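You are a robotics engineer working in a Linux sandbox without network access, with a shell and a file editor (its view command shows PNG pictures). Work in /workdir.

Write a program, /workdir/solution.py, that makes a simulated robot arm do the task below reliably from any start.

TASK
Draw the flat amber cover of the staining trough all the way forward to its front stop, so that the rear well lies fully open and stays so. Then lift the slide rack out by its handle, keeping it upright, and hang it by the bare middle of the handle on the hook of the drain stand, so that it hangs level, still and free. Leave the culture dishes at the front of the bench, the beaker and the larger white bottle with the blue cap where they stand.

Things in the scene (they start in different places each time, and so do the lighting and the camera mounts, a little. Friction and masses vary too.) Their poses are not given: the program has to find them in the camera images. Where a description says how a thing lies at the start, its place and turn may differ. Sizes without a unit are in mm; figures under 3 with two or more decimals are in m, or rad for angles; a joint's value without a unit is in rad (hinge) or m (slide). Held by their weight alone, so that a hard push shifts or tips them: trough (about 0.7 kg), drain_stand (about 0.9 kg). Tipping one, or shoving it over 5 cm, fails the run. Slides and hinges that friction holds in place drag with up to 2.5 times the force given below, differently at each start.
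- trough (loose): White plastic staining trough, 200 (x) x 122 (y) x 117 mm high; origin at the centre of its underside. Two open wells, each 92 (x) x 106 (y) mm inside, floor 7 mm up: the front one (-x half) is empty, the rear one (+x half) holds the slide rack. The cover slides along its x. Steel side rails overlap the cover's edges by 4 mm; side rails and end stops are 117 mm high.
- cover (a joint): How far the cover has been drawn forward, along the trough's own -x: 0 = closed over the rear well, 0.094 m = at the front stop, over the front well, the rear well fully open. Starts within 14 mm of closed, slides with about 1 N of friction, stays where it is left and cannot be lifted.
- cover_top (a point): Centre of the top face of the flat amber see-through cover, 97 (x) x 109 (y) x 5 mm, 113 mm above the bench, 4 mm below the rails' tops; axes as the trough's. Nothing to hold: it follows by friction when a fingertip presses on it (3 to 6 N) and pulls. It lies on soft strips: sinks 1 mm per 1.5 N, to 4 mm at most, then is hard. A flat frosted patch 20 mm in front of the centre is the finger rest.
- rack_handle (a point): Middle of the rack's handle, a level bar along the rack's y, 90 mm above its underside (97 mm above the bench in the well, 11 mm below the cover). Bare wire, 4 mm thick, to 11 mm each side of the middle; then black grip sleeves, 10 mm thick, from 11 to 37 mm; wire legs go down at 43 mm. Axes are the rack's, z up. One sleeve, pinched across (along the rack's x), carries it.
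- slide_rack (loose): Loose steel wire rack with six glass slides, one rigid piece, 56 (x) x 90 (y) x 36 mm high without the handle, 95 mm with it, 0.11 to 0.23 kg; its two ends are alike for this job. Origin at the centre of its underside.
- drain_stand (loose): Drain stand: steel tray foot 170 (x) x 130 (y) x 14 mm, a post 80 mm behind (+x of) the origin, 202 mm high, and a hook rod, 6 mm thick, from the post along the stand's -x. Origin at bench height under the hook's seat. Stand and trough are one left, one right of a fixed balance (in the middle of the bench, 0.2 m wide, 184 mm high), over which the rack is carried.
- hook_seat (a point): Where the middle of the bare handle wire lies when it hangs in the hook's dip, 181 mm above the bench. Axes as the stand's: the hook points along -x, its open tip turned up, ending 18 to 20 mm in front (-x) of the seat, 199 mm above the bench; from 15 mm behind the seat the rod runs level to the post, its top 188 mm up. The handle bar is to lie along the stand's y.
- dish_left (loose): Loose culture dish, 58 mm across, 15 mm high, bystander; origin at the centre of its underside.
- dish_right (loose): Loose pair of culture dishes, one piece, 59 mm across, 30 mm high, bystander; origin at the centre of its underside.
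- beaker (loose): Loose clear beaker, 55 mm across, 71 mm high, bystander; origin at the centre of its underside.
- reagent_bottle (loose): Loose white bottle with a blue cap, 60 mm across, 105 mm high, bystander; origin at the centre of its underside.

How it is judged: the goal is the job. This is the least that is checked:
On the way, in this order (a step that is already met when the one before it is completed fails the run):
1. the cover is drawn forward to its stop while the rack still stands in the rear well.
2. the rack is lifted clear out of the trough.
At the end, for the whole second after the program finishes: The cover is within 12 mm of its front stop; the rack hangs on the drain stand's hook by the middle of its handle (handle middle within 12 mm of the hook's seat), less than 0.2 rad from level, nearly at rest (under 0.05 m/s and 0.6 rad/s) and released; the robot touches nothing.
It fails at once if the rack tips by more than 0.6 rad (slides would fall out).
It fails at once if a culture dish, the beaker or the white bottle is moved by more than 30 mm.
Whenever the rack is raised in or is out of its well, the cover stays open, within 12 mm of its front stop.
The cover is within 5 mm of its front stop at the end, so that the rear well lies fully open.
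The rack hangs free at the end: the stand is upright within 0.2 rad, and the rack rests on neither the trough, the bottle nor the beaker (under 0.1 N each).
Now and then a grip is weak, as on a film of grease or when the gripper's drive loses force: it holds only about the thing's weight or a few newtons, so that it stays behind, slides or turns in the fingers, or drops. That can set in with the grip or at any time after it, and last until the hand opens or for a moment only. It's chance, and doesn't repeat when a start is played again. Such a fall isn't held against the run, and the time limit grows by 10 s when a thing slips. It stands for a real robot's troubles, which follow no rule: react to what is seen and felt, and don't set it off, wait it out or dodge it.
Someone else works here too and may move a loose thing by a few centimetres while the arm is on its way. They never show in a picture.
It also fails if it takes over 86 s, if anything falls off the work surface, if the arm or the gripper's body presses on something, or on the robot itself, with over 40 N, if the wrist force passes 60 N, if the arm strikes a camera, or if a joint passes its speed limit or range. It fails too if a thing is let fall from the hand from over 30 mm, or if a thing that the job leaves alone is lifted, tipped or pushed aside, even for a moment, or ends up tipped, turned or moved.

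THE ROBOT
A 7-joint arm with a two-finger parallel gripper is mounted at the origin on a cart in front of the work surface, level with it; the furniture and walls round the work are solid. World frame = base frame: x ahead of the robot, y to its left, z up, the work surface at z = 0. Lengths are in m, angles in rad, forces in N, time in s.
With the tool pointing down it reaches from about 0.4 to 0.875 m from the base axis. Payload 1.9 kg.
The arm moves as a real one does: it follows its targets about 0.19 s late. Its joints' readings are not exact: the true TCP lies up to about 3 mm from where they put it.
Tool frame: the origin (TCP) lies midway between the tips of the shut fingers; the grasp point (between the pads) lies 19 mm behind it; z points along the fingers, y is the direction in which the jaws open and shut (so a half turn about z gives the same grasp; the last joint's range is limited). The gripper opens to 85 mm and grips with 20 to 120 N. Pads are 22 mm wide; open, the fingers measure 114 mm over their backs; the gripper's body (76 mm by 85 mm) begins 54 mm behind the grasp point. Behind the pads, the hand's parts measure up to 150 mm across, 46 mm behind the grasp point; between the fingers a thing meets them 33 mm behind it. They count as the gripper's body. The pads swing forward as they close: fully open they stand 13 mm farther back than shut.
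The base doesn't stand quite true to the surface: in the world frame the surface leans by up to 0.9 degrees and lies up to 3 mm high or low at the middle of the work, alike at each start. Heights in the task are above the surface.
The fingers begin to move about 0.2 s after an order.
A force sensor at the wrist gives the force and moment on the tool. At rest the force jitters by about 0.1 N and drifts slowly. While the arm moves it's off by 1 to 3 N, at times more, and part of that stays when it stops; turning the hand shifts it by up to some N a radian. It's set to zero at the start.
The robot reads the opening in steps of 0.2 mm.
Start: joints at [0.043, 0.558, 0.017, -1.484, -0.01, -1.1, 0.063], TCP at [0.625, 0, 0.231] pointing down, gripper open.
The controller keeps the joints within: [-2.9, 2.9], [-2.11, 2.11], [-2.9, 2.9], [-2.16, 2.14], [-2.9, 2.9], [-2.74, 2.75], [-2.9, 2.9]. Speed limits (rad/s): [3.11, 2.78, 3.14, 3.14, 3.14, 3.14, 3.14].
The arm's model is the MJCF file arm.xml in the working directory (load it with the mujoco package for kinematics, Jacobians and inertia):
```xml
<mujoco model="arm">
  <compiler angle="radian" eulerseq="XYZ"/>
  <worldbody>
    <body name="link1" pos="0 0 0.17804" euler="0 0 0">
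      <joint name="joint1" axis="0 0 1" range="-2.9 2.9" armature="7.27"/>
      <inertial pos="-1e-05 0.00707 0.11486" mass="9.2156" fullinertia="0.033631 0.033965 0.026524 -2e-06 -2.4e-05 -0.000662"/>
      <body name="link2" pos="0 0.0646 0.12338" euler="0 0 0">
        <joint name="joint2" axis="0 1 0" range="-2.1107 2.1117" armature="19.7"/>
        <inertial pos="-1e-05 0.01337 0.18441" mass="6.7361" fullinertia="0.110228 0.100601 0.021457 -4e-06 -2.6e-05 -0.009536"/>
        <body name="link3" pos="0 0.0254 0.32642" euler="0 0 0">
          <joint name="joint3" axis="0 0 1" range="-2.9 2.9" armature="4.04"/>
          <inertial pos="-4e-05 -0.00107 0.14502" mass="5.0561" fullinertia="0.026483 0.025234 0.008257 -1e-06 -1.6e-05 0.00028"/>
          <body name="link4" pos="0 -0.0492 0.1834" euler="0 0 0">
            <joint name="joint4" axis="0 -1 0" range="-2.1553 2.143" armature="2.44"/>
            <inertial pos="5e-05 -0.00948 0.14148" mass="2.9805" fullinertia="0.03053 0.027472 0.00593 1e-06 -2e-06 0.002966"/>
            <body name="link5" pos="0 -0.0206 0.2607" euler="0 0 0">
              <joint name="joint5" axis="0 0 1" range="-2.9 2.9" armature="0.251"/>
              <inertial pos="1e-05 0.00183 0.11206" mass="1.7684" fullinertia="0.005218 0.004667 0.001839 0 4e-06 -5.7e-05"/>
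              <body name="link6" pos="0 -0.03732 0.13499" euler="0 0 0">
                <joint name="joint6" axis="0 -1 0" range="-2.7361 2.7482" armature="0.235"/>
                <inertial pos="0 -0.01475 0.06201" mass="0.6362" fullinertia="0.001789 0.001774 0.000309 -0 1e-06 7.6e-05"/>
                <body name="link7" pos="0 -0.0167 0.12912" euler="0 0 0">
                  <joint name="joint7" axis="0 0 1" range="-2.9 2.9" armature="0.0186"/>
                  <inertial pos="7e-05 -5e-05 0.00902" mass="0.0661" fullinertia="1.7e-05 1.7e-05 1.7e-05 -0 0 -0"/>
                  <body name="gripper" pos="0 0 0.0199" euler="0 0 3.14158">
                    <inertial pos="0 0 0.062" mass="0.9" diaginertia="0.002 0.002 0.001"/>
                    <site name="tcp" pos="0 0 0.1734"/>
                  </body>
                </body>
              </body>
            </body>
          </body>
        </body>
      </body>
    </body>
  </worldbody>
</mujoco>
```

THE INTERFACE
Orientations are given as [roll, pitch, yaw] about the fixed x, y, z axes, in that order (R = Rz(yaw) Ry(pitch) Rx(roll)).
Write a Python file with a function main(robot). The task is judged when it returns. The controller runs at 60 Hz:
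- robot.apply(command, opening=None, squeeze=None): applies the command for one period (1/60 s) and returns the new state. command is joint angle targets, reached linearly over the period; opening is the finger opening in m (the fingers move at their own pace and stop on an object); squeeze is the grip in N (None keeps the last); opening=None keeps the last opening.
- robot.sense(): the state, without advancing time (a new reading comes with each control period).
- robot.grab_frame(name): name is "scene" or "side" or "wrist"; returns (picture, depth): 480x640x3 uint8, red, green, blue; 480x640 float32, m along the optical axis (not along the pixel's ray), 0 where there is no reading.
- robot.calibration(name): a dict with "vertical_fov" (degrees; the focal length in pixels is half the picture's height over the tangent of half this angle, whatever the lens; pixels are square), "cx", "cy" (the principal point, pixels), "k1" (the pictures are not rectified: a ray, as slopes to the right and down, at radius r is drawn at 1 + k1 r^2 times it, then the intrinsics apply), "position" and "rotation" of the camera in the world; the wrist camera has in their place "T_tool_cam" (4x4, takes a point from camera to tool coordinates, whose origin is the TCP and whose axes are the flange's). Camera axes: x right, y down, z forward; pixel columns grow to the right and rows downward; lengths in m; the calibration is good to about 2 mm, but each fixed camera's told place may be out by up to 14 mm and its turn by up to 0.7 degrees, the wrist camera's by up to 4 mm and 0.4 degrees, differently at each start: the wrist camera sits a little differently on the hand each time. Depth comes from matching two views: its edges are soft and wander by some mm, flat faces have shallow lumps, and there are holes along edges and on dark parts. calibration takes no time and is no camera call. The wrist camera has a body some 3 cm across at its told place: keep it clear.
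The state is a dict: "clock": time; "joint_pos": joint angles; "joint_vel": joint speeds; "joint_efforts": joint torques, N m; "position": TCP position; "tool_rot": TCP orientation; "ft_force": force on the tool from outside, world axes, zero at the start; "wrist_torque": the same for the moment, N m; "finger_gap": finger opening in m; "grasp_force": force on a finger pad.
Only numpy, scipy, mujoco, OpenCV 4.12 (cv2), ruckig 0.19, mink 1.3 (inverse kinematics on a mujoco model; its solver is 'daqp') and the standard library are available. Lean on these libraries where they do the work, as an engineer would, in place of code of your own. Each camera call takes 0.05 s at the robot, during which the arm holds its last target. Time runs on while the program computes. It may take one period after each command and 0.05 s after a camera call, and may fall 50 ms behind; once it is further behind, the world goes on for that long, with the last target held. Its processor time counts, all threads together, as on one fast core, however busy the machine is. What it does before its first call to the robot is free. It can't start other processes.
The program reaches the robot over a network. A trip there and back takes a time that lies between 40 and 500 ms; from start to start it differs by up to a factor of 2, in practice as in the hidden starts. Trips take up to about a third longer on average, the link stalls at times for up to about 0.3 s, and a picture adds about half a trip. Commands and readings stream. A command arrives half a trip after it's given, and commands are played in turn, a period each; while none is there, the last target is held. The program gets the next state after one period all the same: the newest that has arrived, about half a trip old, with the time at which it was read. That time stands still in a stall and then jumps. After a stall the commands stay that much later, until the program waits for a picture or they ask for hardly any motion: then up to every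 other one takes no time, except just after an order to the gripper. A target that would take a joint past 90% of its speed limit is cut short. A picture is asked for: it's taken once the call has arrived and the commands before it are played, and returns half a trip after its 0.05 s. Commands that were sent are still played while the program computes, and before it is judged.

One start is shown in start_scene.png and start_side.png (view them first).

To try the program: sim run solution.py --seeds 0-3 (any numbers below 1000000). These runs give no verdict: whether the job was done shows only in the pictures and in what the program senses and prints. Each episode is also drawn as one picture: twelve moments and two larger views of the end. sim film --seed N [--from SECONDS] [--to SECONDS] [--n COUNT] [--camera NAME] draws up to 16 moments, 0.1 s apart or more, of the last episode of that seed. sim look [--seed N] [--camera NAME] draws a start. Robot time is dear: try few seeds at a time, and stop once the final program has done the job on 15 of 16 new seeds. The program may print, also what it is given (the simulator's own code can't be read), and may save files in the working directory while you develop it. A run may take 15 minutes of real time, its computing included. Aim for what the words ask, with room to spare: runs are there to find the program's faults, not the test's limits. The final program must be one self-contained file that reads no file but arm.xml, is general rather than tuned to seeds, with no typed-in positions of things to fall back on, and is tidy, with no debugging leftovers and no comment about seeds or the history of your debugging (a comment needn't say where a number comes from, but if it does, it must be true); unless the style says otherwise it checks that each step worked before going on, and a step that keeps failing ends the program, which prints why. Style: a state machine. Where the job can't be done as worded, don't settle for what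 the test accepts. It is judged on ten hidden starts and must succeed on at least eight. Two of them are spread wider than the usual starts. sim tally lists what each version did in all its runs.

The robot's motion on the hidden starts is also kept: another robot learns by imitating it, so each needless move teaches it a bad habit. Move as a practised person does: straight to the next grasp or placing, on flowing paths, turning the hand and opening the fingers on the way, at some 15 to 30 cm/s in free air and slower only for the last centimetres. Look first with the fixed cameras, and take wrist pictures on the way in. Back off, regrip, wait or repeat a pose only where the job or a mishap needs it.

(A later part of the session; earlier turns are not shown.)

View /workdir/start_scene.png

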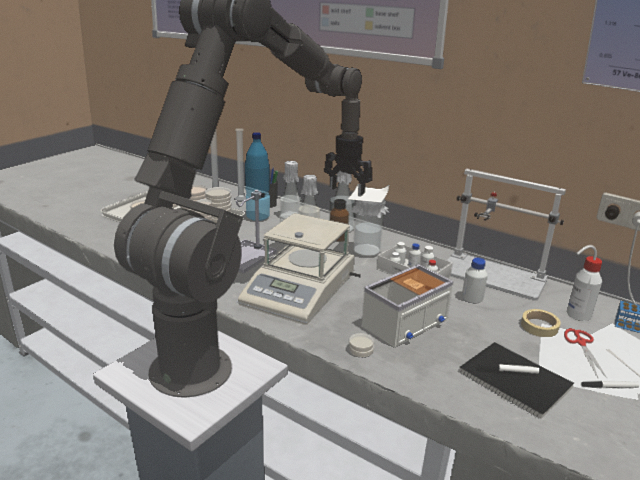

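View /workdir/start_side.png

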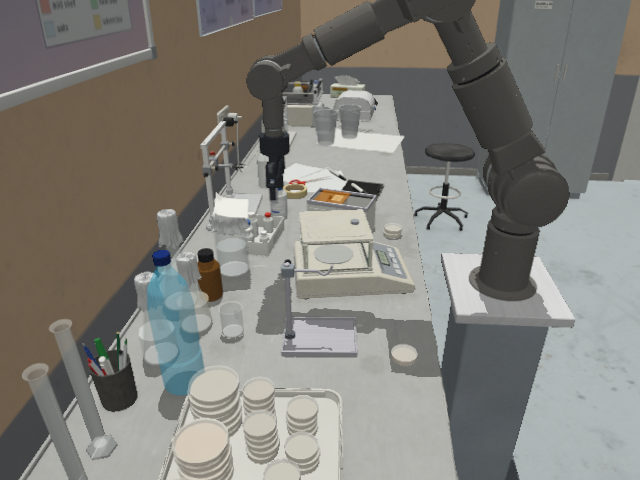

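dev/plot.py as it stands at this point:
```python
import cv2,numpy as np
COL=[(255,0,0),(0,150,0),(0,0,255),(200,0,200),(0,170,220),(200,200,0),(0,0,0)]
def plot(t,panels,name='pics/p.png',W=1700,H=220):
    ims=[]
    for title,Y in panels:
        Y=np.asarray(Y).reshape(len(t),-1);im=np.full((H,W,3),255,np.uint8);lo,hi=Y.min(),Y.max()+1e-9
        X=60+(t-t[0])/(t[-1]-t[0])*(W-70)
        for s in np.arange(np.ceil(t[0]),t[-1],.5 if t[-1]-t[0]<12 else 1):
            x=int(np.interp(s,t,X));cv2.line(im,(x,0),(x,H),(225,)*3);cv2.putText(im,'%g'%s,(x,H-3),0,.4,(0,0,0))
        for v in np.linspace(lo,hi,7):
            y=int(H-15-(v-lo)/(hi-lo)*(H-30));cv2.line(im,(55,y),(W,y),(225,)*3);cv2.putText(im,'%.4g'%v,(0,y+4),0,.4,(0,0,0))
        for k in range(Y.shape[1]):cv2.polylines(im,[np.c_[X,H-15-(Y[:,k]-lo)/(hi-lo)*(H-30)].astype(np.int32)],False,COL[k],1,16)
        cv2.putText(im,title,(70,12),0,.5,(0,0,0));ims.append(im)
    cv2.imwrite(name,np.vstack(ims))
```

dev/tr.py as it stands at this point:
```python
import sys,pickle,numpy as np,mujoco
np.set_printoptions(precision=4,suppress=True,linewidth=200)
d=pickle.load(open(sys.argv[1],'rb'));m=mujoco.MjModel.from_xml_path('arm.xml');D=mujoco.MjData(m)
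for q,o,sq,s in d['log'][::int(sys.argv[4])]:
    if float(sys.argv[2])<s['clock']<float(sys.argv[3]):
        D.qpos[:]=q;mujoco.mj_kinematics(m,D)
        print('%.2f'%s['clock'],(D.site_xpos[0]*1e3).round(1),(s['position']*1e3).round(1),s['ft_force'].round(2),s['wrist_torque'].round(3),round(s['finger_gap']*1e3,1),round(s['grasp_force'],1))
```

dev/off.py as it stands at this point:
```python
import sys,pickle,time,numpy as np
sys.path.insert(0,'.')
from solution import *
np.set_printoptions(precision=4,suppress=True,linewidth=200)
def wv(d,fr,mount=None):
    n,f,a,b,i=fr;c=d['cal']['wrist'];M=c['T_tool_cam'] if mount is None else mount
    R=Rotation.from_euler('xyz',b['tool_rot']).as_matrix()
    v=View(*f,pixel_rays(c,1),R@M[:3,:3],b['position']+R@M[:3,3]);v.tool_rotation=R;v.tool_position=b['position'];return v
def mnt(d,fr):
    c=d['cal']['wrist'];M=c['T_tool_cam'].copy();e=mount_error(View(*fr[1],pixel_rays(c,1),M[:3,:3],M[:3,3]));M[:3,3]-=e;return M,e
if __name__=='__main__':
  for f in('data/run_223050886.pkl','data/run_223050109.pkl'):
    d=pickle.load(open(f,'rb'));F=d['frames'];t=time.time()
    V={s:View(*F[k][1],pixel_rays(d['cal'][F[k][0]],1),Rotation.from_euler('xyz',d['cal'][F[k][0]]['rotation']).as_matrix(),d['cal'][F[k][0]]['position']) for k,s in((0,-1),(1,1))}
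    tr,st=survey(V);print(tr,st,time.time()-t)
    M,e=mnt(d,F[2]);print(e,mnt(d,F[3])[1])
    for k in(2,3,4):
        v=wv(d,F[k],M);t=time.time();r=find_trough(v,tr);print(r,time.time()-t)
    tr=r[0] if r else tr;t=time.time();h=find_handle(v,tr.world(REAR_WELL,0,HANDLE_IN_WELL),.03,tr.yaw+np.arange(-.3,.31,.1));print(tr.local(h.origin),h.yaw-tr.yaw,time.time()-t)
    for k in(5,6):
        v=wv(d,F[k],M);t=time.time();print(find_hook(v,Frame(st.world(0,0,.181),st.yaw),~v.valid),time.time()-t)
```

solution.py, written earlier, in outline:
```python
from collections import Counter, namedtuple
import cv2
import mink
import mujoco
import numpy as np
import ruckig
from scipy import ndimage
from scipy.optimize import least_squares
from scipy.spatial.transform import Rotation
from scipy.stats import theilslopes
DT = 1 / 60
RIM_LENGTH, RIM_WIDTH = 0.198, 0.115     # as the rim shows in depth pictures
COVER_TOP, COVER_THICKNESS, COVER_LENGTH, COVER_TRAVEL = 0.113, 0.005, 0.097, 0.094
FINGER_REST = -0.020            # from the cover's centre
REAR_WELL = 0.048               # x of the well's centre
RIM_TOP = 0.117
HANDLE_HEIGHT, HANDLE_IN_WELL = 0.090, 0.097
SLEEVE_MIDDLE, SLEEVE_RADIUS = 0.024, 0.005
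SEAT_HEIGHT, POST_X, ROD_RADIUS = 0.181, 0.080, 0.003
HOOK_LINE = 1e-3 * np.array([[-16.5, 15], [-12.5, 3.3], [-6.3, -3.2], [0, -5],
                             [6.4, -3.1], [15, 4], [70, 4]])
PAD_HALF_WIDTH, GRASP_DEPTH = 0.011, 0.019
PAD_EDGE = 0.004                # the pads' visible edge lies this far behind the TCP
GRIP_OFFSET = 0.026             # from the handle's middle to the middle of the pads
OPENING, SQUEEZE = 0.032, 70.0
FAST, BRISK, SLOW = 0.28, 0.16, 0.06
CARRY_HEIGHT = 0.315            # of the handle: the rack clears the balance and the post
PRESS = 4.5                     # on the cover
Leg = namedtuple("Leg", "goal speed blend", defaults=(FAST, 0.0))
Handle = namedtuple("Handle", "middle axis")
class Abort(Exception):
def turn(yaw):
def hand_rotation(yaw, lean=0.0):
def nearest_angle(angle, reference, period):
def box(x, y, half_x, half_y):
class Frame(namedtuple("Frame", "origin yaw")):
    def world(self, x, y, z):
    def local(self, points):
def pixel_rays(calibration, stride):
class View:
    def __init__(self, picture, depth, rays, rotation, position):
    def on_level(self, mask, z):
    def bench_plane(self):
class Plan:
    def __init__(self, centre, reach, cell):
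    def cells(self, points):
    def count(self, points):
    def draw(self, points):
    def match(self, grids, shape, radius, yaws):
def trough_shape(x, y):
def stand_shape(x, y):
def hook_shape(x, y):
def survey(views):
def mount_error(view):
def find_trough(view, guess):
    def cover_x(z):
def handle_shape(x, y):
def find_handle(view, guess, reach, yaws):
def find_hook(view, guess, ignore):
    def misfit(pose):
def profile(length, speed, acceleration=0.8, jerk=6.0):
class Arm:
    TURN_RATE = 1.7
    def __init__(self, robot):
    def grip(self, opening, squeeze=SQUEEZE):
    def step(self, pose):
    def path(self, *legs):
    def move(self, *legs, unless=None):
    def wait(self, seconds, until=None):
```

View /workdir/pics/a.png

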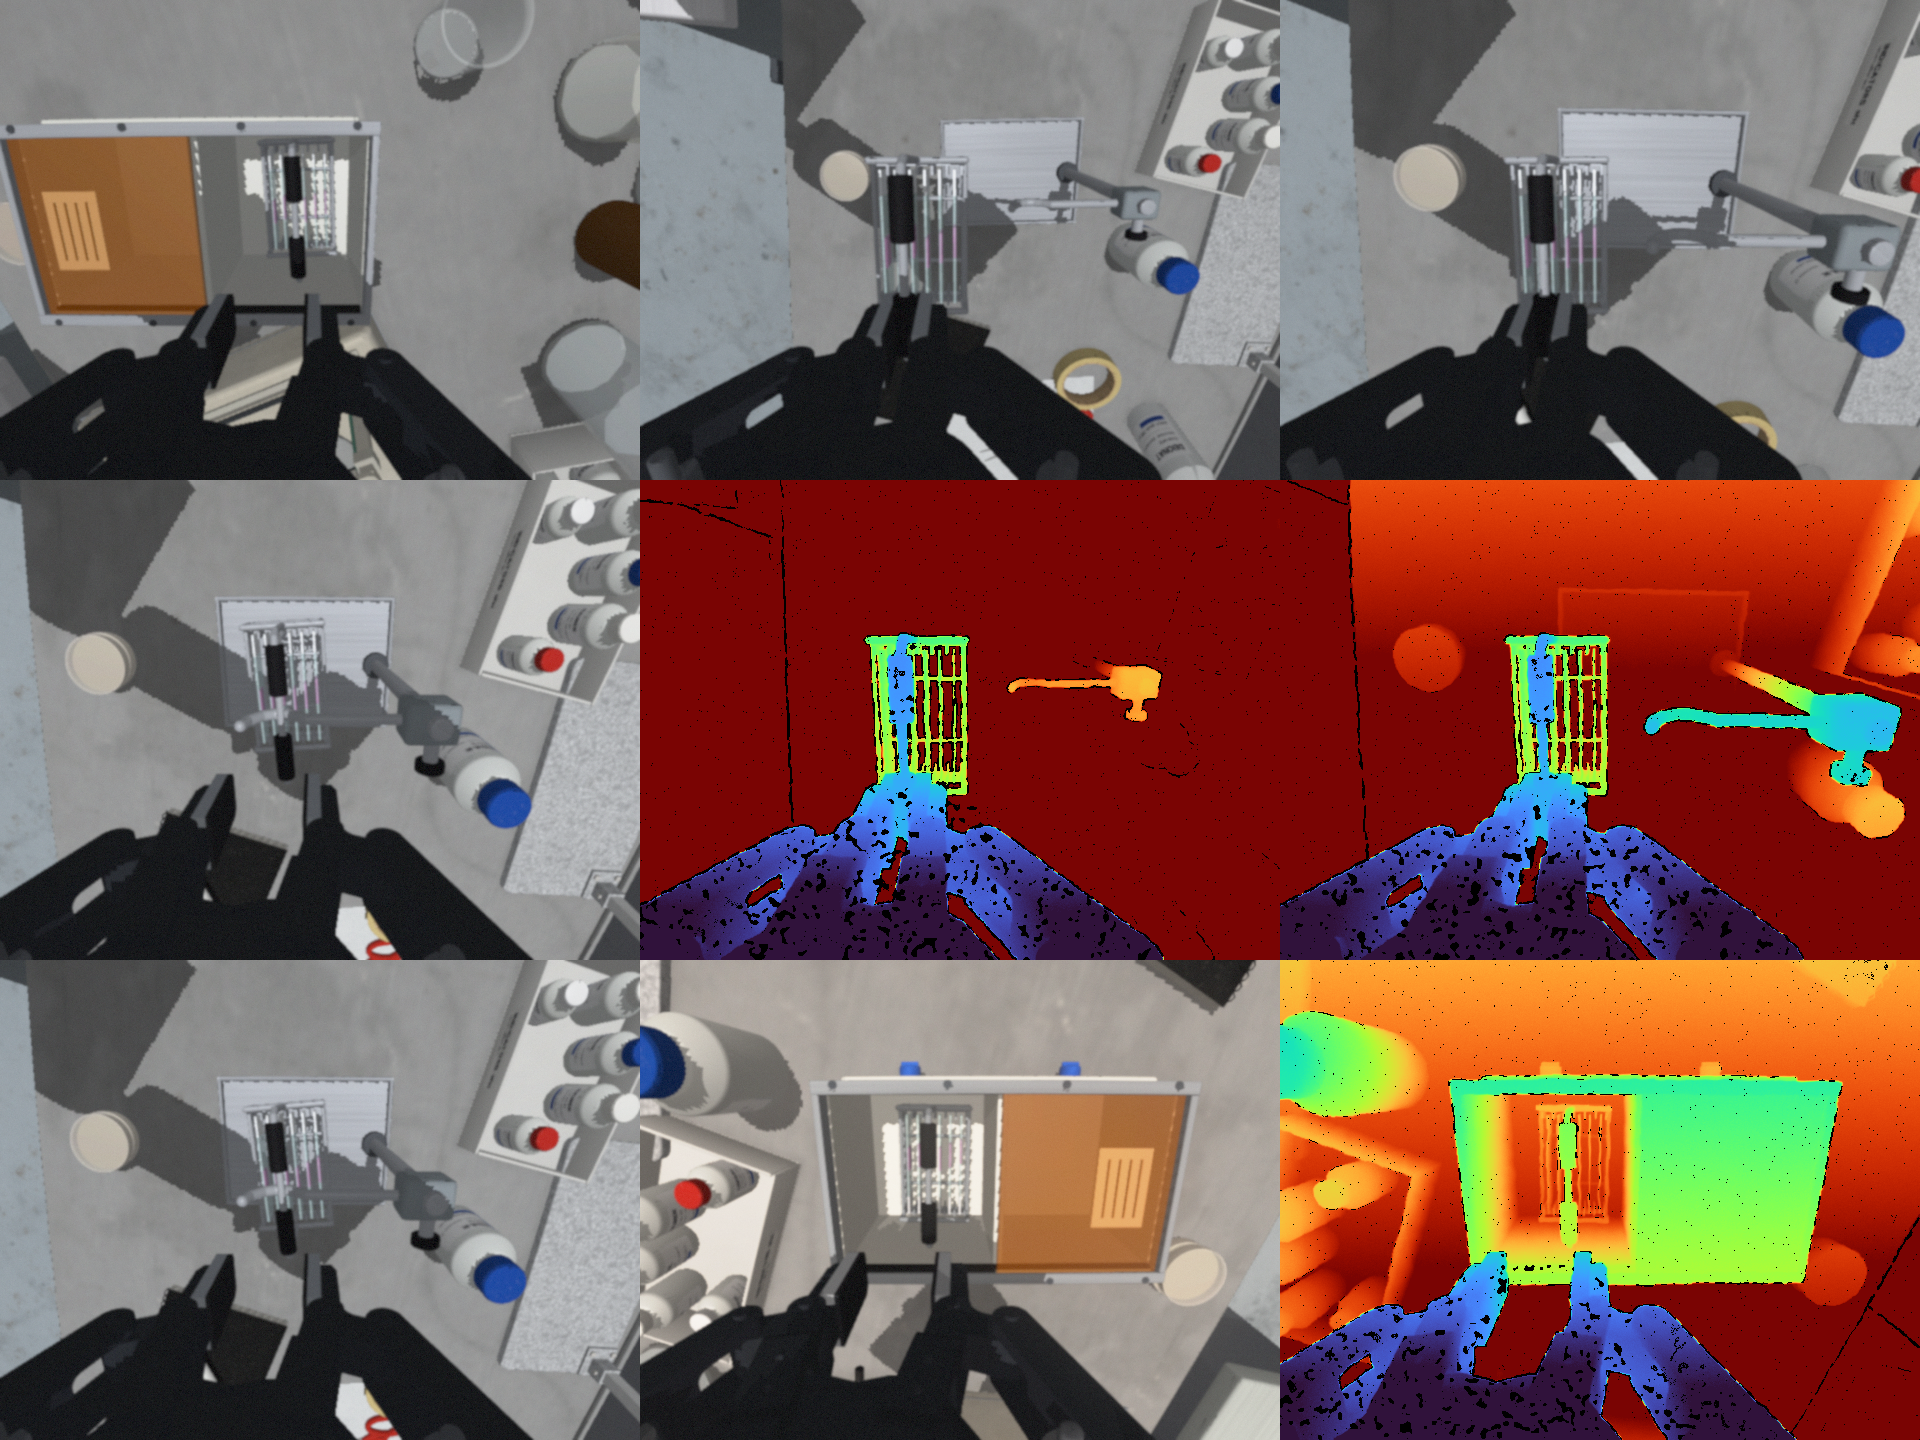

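```bash
cd /workdir; cat > dev/idn.py <<'E'
import pickle,numpy as np,sys
from scipy.signal import lfilter
from plot import plot
np.set_printoptions(precision=2,suppress=True,linewidth=200)
for f in sys.argv[1:]:
    d=pickle.load(open('data/run_%s.pkl'%f,'rb'));L=d['log']
    t=np.array([l[3]['clock'] for l in L]);qc=np.array([l[0] for l in L]);q=np.array([l[3]['joint_pos'] for l in L]);F=np.array([l[3]['grasp_force'] for l in L]);gap=np.array([l[3]['finger_gap'] for l in L])
    T=np.arange(t[0],t[-1],1/60);I=lambda Y:np.array([np.interp(T,t,y) for y in Y.T]).T
    qc=I(qc);q=I(q);free=~((np.interp(T,t,F)>.05)&(np.interp(T,t,gap)<.002));free=np.convolve(~free,np.ones(41),'same')==0
    pan=[]
    for j in range(7):
        v=np.diff(qc[:,j],prepend=qc[0,j]);best=None
        X=np.array([np.roll(v,k) for k in range(0,24)]).T
        y=qc[:,j]-q[:,j]
        for w in(.0003,.001,.002,.004,.008):
          s=np.zeros(len(v));z=0
          for i in range(len(v)): z=np.clip(z+v[i]/w,-1,1);s[i]=z
          for tau in(.1,.15,.2,.3,.45):
            a=np.exp(-1/60/tau);h=s-lfilter([1-a],[1,-a],s)
            for lag in range(6,20,2):
                A=np.c_[X,np.roll(h,lag)];c=np.linalg.lstsq(A[free],y[free],rcond=None)[0];r=np.std((y-A@c)[free])
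                if best is None or r<best[0]:best=(r,w,tau,lag,c,A)
        c0=np.linalg.lstsq(X[free],y[free],rcond=None)[0]
        r,w,tau,lag,c,A=best;print(f,j+1,'rms %.2f -> %.2f'%(np.std((y-X@c0)[free])*1e3,r*1e3),w,tau,lag,'delta %.2f'%(c[-1]*1e3),'lag %.3f'%(c[:-1].sum()/60))
        pan.append(('j%d'%(j+1),np.c_[y-X@c[:-1],A[:,-1]*c[-1]]*1e3))
    plot(T,pan[:6])
E
python dev/idn.py 223477607 223491369;  python dev/tr.py data/run_223477607.pkl 10.9 12.8 4
```

View /workdir/pics/p.png

```text
223477607 1 rms 1.88 -> 1.61 0.002 0.2 18 delta 3.25 lag 0.232
223477607 2 rms 3.06 -> 2.75 0.002 0.45 16 delta 3.77 lag 0.230
223477607 3 rms 2.11 -> 1.80 0.001 0.2 6 delta -3.74 lag 0.446
223477607 4 rms 4.37 -> 3.92 0.004 0.45 14 delta 4.43 lag 0.229
223477607 5 rms 3.54 -> 2.83 0.008 0.45 18 delta 19.13 lag -0.141
223477607 6 rms 2.65 -> 2.30 0.008 0.45 10 delta 3.10 lag 0.216
223477607 7 rms 0.83 -> 0.76 0.001 0.3 12 delta 1.00 lag 0.221
223491369 1 rms 2.22 -> 1.62 0.004 0.3 14 delta 4.43 lag 0.237
223491369 2 rms 2.96 -> 1.98 0.008 0.45 10 delta 5.38 lag 0.216
223491369 3 rms 1.49 -> 1.23 0.002 0.45 18 delta 3.24 lag 0.232
223491369 4 rms 3.09 -> 2.56 0.008 0.45 10 delta 4.60 lag 0.233
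223491369 5 rms 3.85 -> 2.82 0.008 0.45 6 delta 36.41 lag -0.999
223491369 6 rms 2.73 -> 2.45 0.008 0.45 8 delta 2.56 lag 0.218
223491369 7 rms 0.92 -> 0.84 0.008 0.15 6 delta 1.97 lag 0.224
10.96 [537.5 293.3  78.5] [536.6 294.2  78.9] [-0.27  0.31 -0.17] [0.026 0.029 0.004] 32.0 0.0
11.03 [537.5 293.3  78.5] [537.2 294.   78.9] [-0.01  0.02  0.07] [ 0.003 -0.01  -0.003] 29.5 0.0
11.09 [537.5 293.3  78.5] [537.3 293.9  78.9] [-0.1   0.15 -0.06] [-0.002 -0.011 -0.006] 19.9 0.0
11.16 [537.5 293.3  78.5] [537.3 293.9  78.9] [-0.98  0.08  0.55] [-0.032  0.074  0.004] 10.0 0.5
11.22 [537.5 293.3  78.5] [537.4 293.8  78.9] [0.2  0.18 0.24] [ 0.016 -0.05  -0.   ] 7.5 68.2
11.29 [537.4 293.3  78.8] [537.4 293.8  78.9] [-0.05  0.4   0.29] [ 0.035 -0.023 -0.001] 7.5 68.2
11.36 [537.3 293.4  80.9] [537.4 293.7  78.9] [-0.14  0.2   0.07] [ 0.04  -0.024 -0.009] 7.5 68.2
11.43 [536.8 293.5  85.8] [537.5 293.7  78.9] [-0.15  0.34  0.16] [ 0.042 -0.011 -0.009] 7.5 68.2
11.49 [536.2 293.7  92.2] [537.5 293.7  78.9] [-0.21  0.35  0.04] [ 0.037 -0.011 -0.003] 7.5 68.2
11.56 [535.7 293.9  98.9] [537.4 293.6  79. ] [ 0.98  0.75 -1.03] [ 0.067 -0.128 -0.005] 7.5 68.2
11.62 [535.1 294.2 105.5] [535.5 292.4  80.9] [ 0.38  0.51 -2.76] [-0.042  0.023  0.015] 7.5 68.2
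11.69 [534.5 294.4 112.1] [534.  291.4  85.8] [-0.24  0.38 -2.39] [-0.035  0.007  0.001] 7.5 68.2
11.76 [534.1 294.5 118.6] [532.8 290.6  92.6] [ 0.69  1.37 -0.92] [-0.035 -0.006  0.006] 7.5 68.2
11.82 [534.  294.5 125.6] [531.8 289.8  99.9] [-0.56 -0.67 -1.42] [-0.057  0.047  0.007] 7.5 68.2
11.89 [533.9 294.5 134.7] [532.6 290.2 108. ] [-0.2  -0.31 -1.05] [-0.029  0.004  0.01 ] 7.5 68.2
11.96 [533.9 294.5 146.9] [533.7 290.8 115.8] [ 0.16  0.83 -0.26] [-0.026 -0.006  0.007] 7.5 68.2
12.03 [533.9 294.5 161.1] [534.1 291.1 123.6] [ 0.05  0.24 -2.18] [-0.04   0.001  0.009] 7.5 68.2
12.09 [533.9 294.5 175.8] [534.  291.6 132.7] [-0.77  1.13 -2.04] [-0.031  0.007  0.005] 7.5 68.2
12.16 [533.9 294.5 190.5] [534.  291.9 143.9] [ 0.14  1.39 -2.3 ] [-0.021  0.01   0.005] 7.5 68.2
12.22 [533.9 294.5 205.1] [534.1 292.  157. ] [ 1.82 -0.78 -1.45] [-0.032  0.007  0.007] 7.5 68.2
12.29 [533.9 294.5 219.8] [534.3 292.  171.1] [ 0.26 -0.47 -1.32] [-0.033  0.009  0.005] 7.5 68.2
12.36 [533.9 294.4 234.5] [534.5 292.  185.7] [-0.14  1.27 -1.1 ] [-0.033  0.001  0.013] 7.5 68.2
12.43 [533.6 293.  249.1] [534.7 291.9 200.4] [-0.25  1.48 -0.8 ] [-0.024  0.01   0.006] 7.5 68.2
12.49 [532.6 288.7 263.6] [534.8 291.7 215.1] [ 0.51 -1.19 -1.68] [-0.022  0.008  0.001] 7.5 68.2
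12.56 [530.8 280.9 276.6] [534.6 291.4 229.7] [ 0.39 -0.02 -1.31] [-0.02  -0.012  0.007] 7.5 68.2
12.62 [528.2 269.6 286.4] [533.7 290.7 244. ] [-0.19 -1.   -0.54] [-0.011 -0.03   0.005] 7.5 68.2
12.69 [524.8 254.9 292.6] [531.9 288.6 257.9] [ 0.09  0.47 -0.16] [ 0.046 -0.006  0.004] 7.5 68.2
12.76 [520.8 237.7 295.5] [529.8 282.9 270.4] [0.82 1.04 0.09] [ 0.061 -0.     0.003] 7.5 68.2
```

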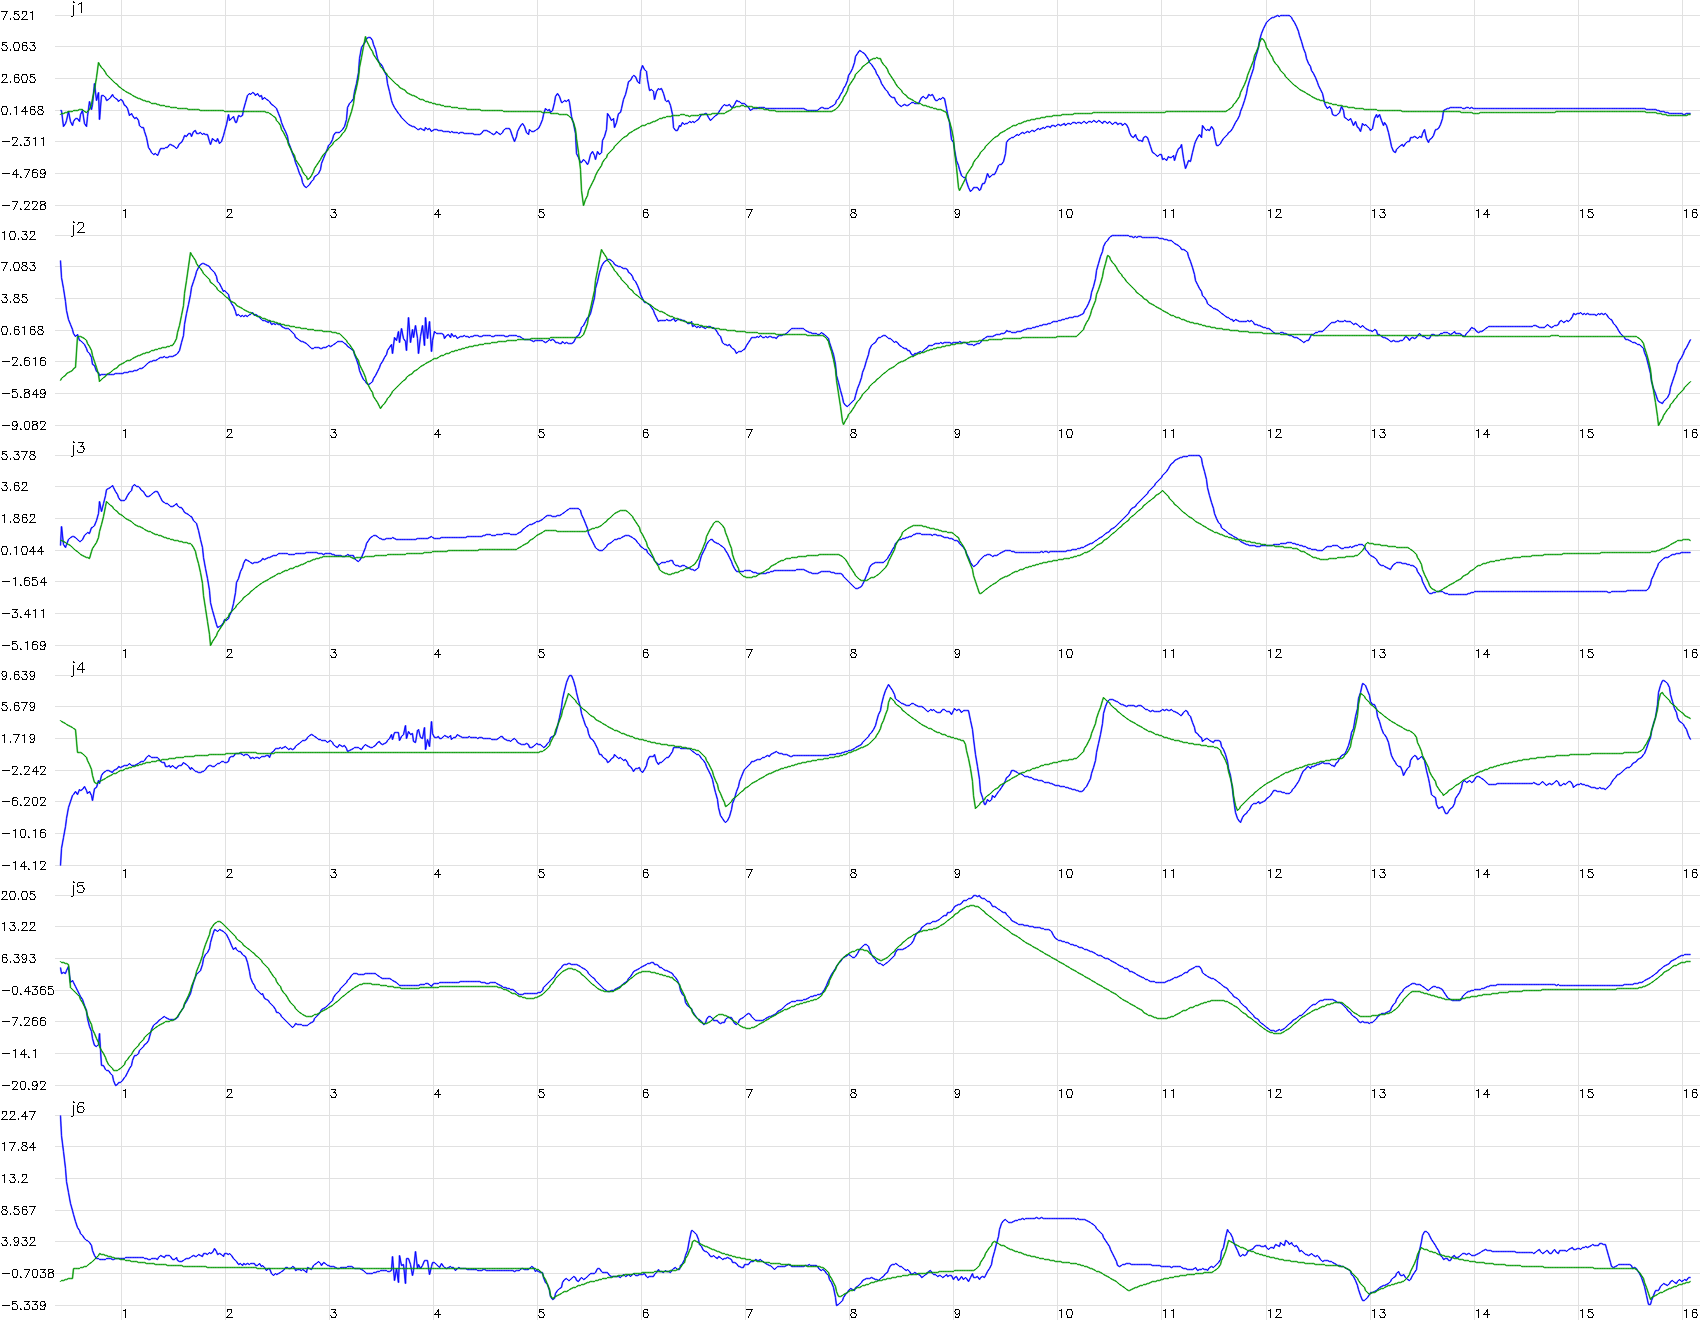

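```bash
cd /workdir; cat > dev/k.py <<'E'
from off import *
import solution as S
d=pickle.load(open('data/run_223477607.pkl','rb'));F=d['frames']
V={s:View(*F[k][1],pixel_rays(d['cal'][F[k][0]],1),Rotation.from_euler('xyz',d['cal'][F[k][0]]['rotation']).as_matrix(),d['cal'][F[k][0]]['position']) for k,s in((0,-1),(1,1))}
om=Plan.match;G=[]
def mm(self,grids,*a):
    G.append(grids);return om(self,grids,*a)
Plan.match=mm;print(survey(V));Plan.match=om
g=G[-1];im=np.hstack([(g[0]+1)*127,g[1]*255]).astype(np.uint8)[::-1,::-1]
cv2.imwrite('pics/a.png',cv2.resize(im,None,fx=4,fy=4,interpolation=0))
for f,k in(('223454686',3),('223491369',3),('223477607',4)):
    d=pickle.load(open('data/run_%s.pkl'%f,'rb'));F=d['frames'];M,e=mnt(d,F[2]);v=wv(d,F[k],M)
    tr=find_trough(v,Frame(F[k][3]['position']*[1,1,0],nearest_angle(F[k][3]['tool_rot'][2]+np.pi/2,0,np.pi)))[0];q=tr.local(v.points)
    m=v.solid&box(q[:,0]-.048,q[:,1],.02,.04)&(abs(q[:,2]-.1)<.008)
    for a,b in((-.036,-.013),(-.008,.008),(.013,.036)):print(f,np.percentile(v.brightness[m&(q[:,1]>a)&(q[:,1]<b)],[10,50,90]))
d=pickle.load(open('data/run_223491369.pkl','rb'));F=d['frames'];M,e=mnt(d,F[2])
seat=Frame(np.array([ 0.48871603, -0.29649904,  0.17742954]),.143)
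for fr in F[6:]:
    v=wv(d,fr,M);h=find_handle(v,seat.origin,.02,seat.yaw+np.arange(-.3,.31,.1));q=seat.local(v.points)
    m=v.solid&box(q[:,0],q[:,1],.04,.06)&(abs(q[:,2]+.06)<.012)&(q[:,1]>.03)
    print(fr[3]['clock'],seat.local(h.origin)*1e3,round(h.yaw-seat.yaw,3),np.percentile(q[m,0],[2,98]).mean().round(4),np.percentile(q[m,1],98).round(4))
E
python dev/k.py
```

View /workdir/pics/a.png

```text
0.53503555
(Frame(origin=array([0.5125, 0.3425, 0.    ]), yaw=np.float64(-0.23999999999999932)), Frame(origin=array([ 0.4125, -0.5375,  0.    ]), yaw=np.float64(-0.17999999999999927)))
223454686 [62. 65. 69.]
223454686 [169. 176. 178.]
223454686 [34.4 44.  51. ]
223491369 [13. 24. 30.]
223491369 [161. 167. 170.]
223491369 [23. 29. 40.]
223477607 [21. 27. 32.]
223477607 [139.7 170.  176.3]
223477607 [22. 29. 35.]
16.1917 [ 1.3102 -1.1535  5.2932] 0.06 -0.0012 0.0458
16.3083 [ 0.8824 -0.8616  1.3595] 0.062 -0.0013 0.0438
16.4167 [ 0.822  -0.1317  0.7803] 0.066 -0.0006 0.0431
16.525 [ 0.7521 -0.0359  0.901 ] 0.083 -0.0004 0.0453
16.6417 [ 0.437  -0.2382  0.9992] 0.089 -0.0023 0.0465
16.75 [ 0.8409 -0.7839  0.9251] 0.085 -0.0019 0.0463
16.8583 [ 1.2034 -0.1623  0.9455] 0.079 -0.0004 0.0448
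16.975 [ 0.8619 -0.6161  0.9071] 0.067 -0.0005 0.0435
17.0833 [0.914  0.0779 0.7335] 0.062 -0.0004 0.0449
17.1917 [0.9151 0.1625 0.8742] 0.068 -0.0011 0.0462
17.3 [ 0.8405 -1.0526  0.8549] 0.07 -0.0018 0.0462
17.4167 [0.8624 0.1529 0.6693] 0.083 -0.0013 0.0449
```

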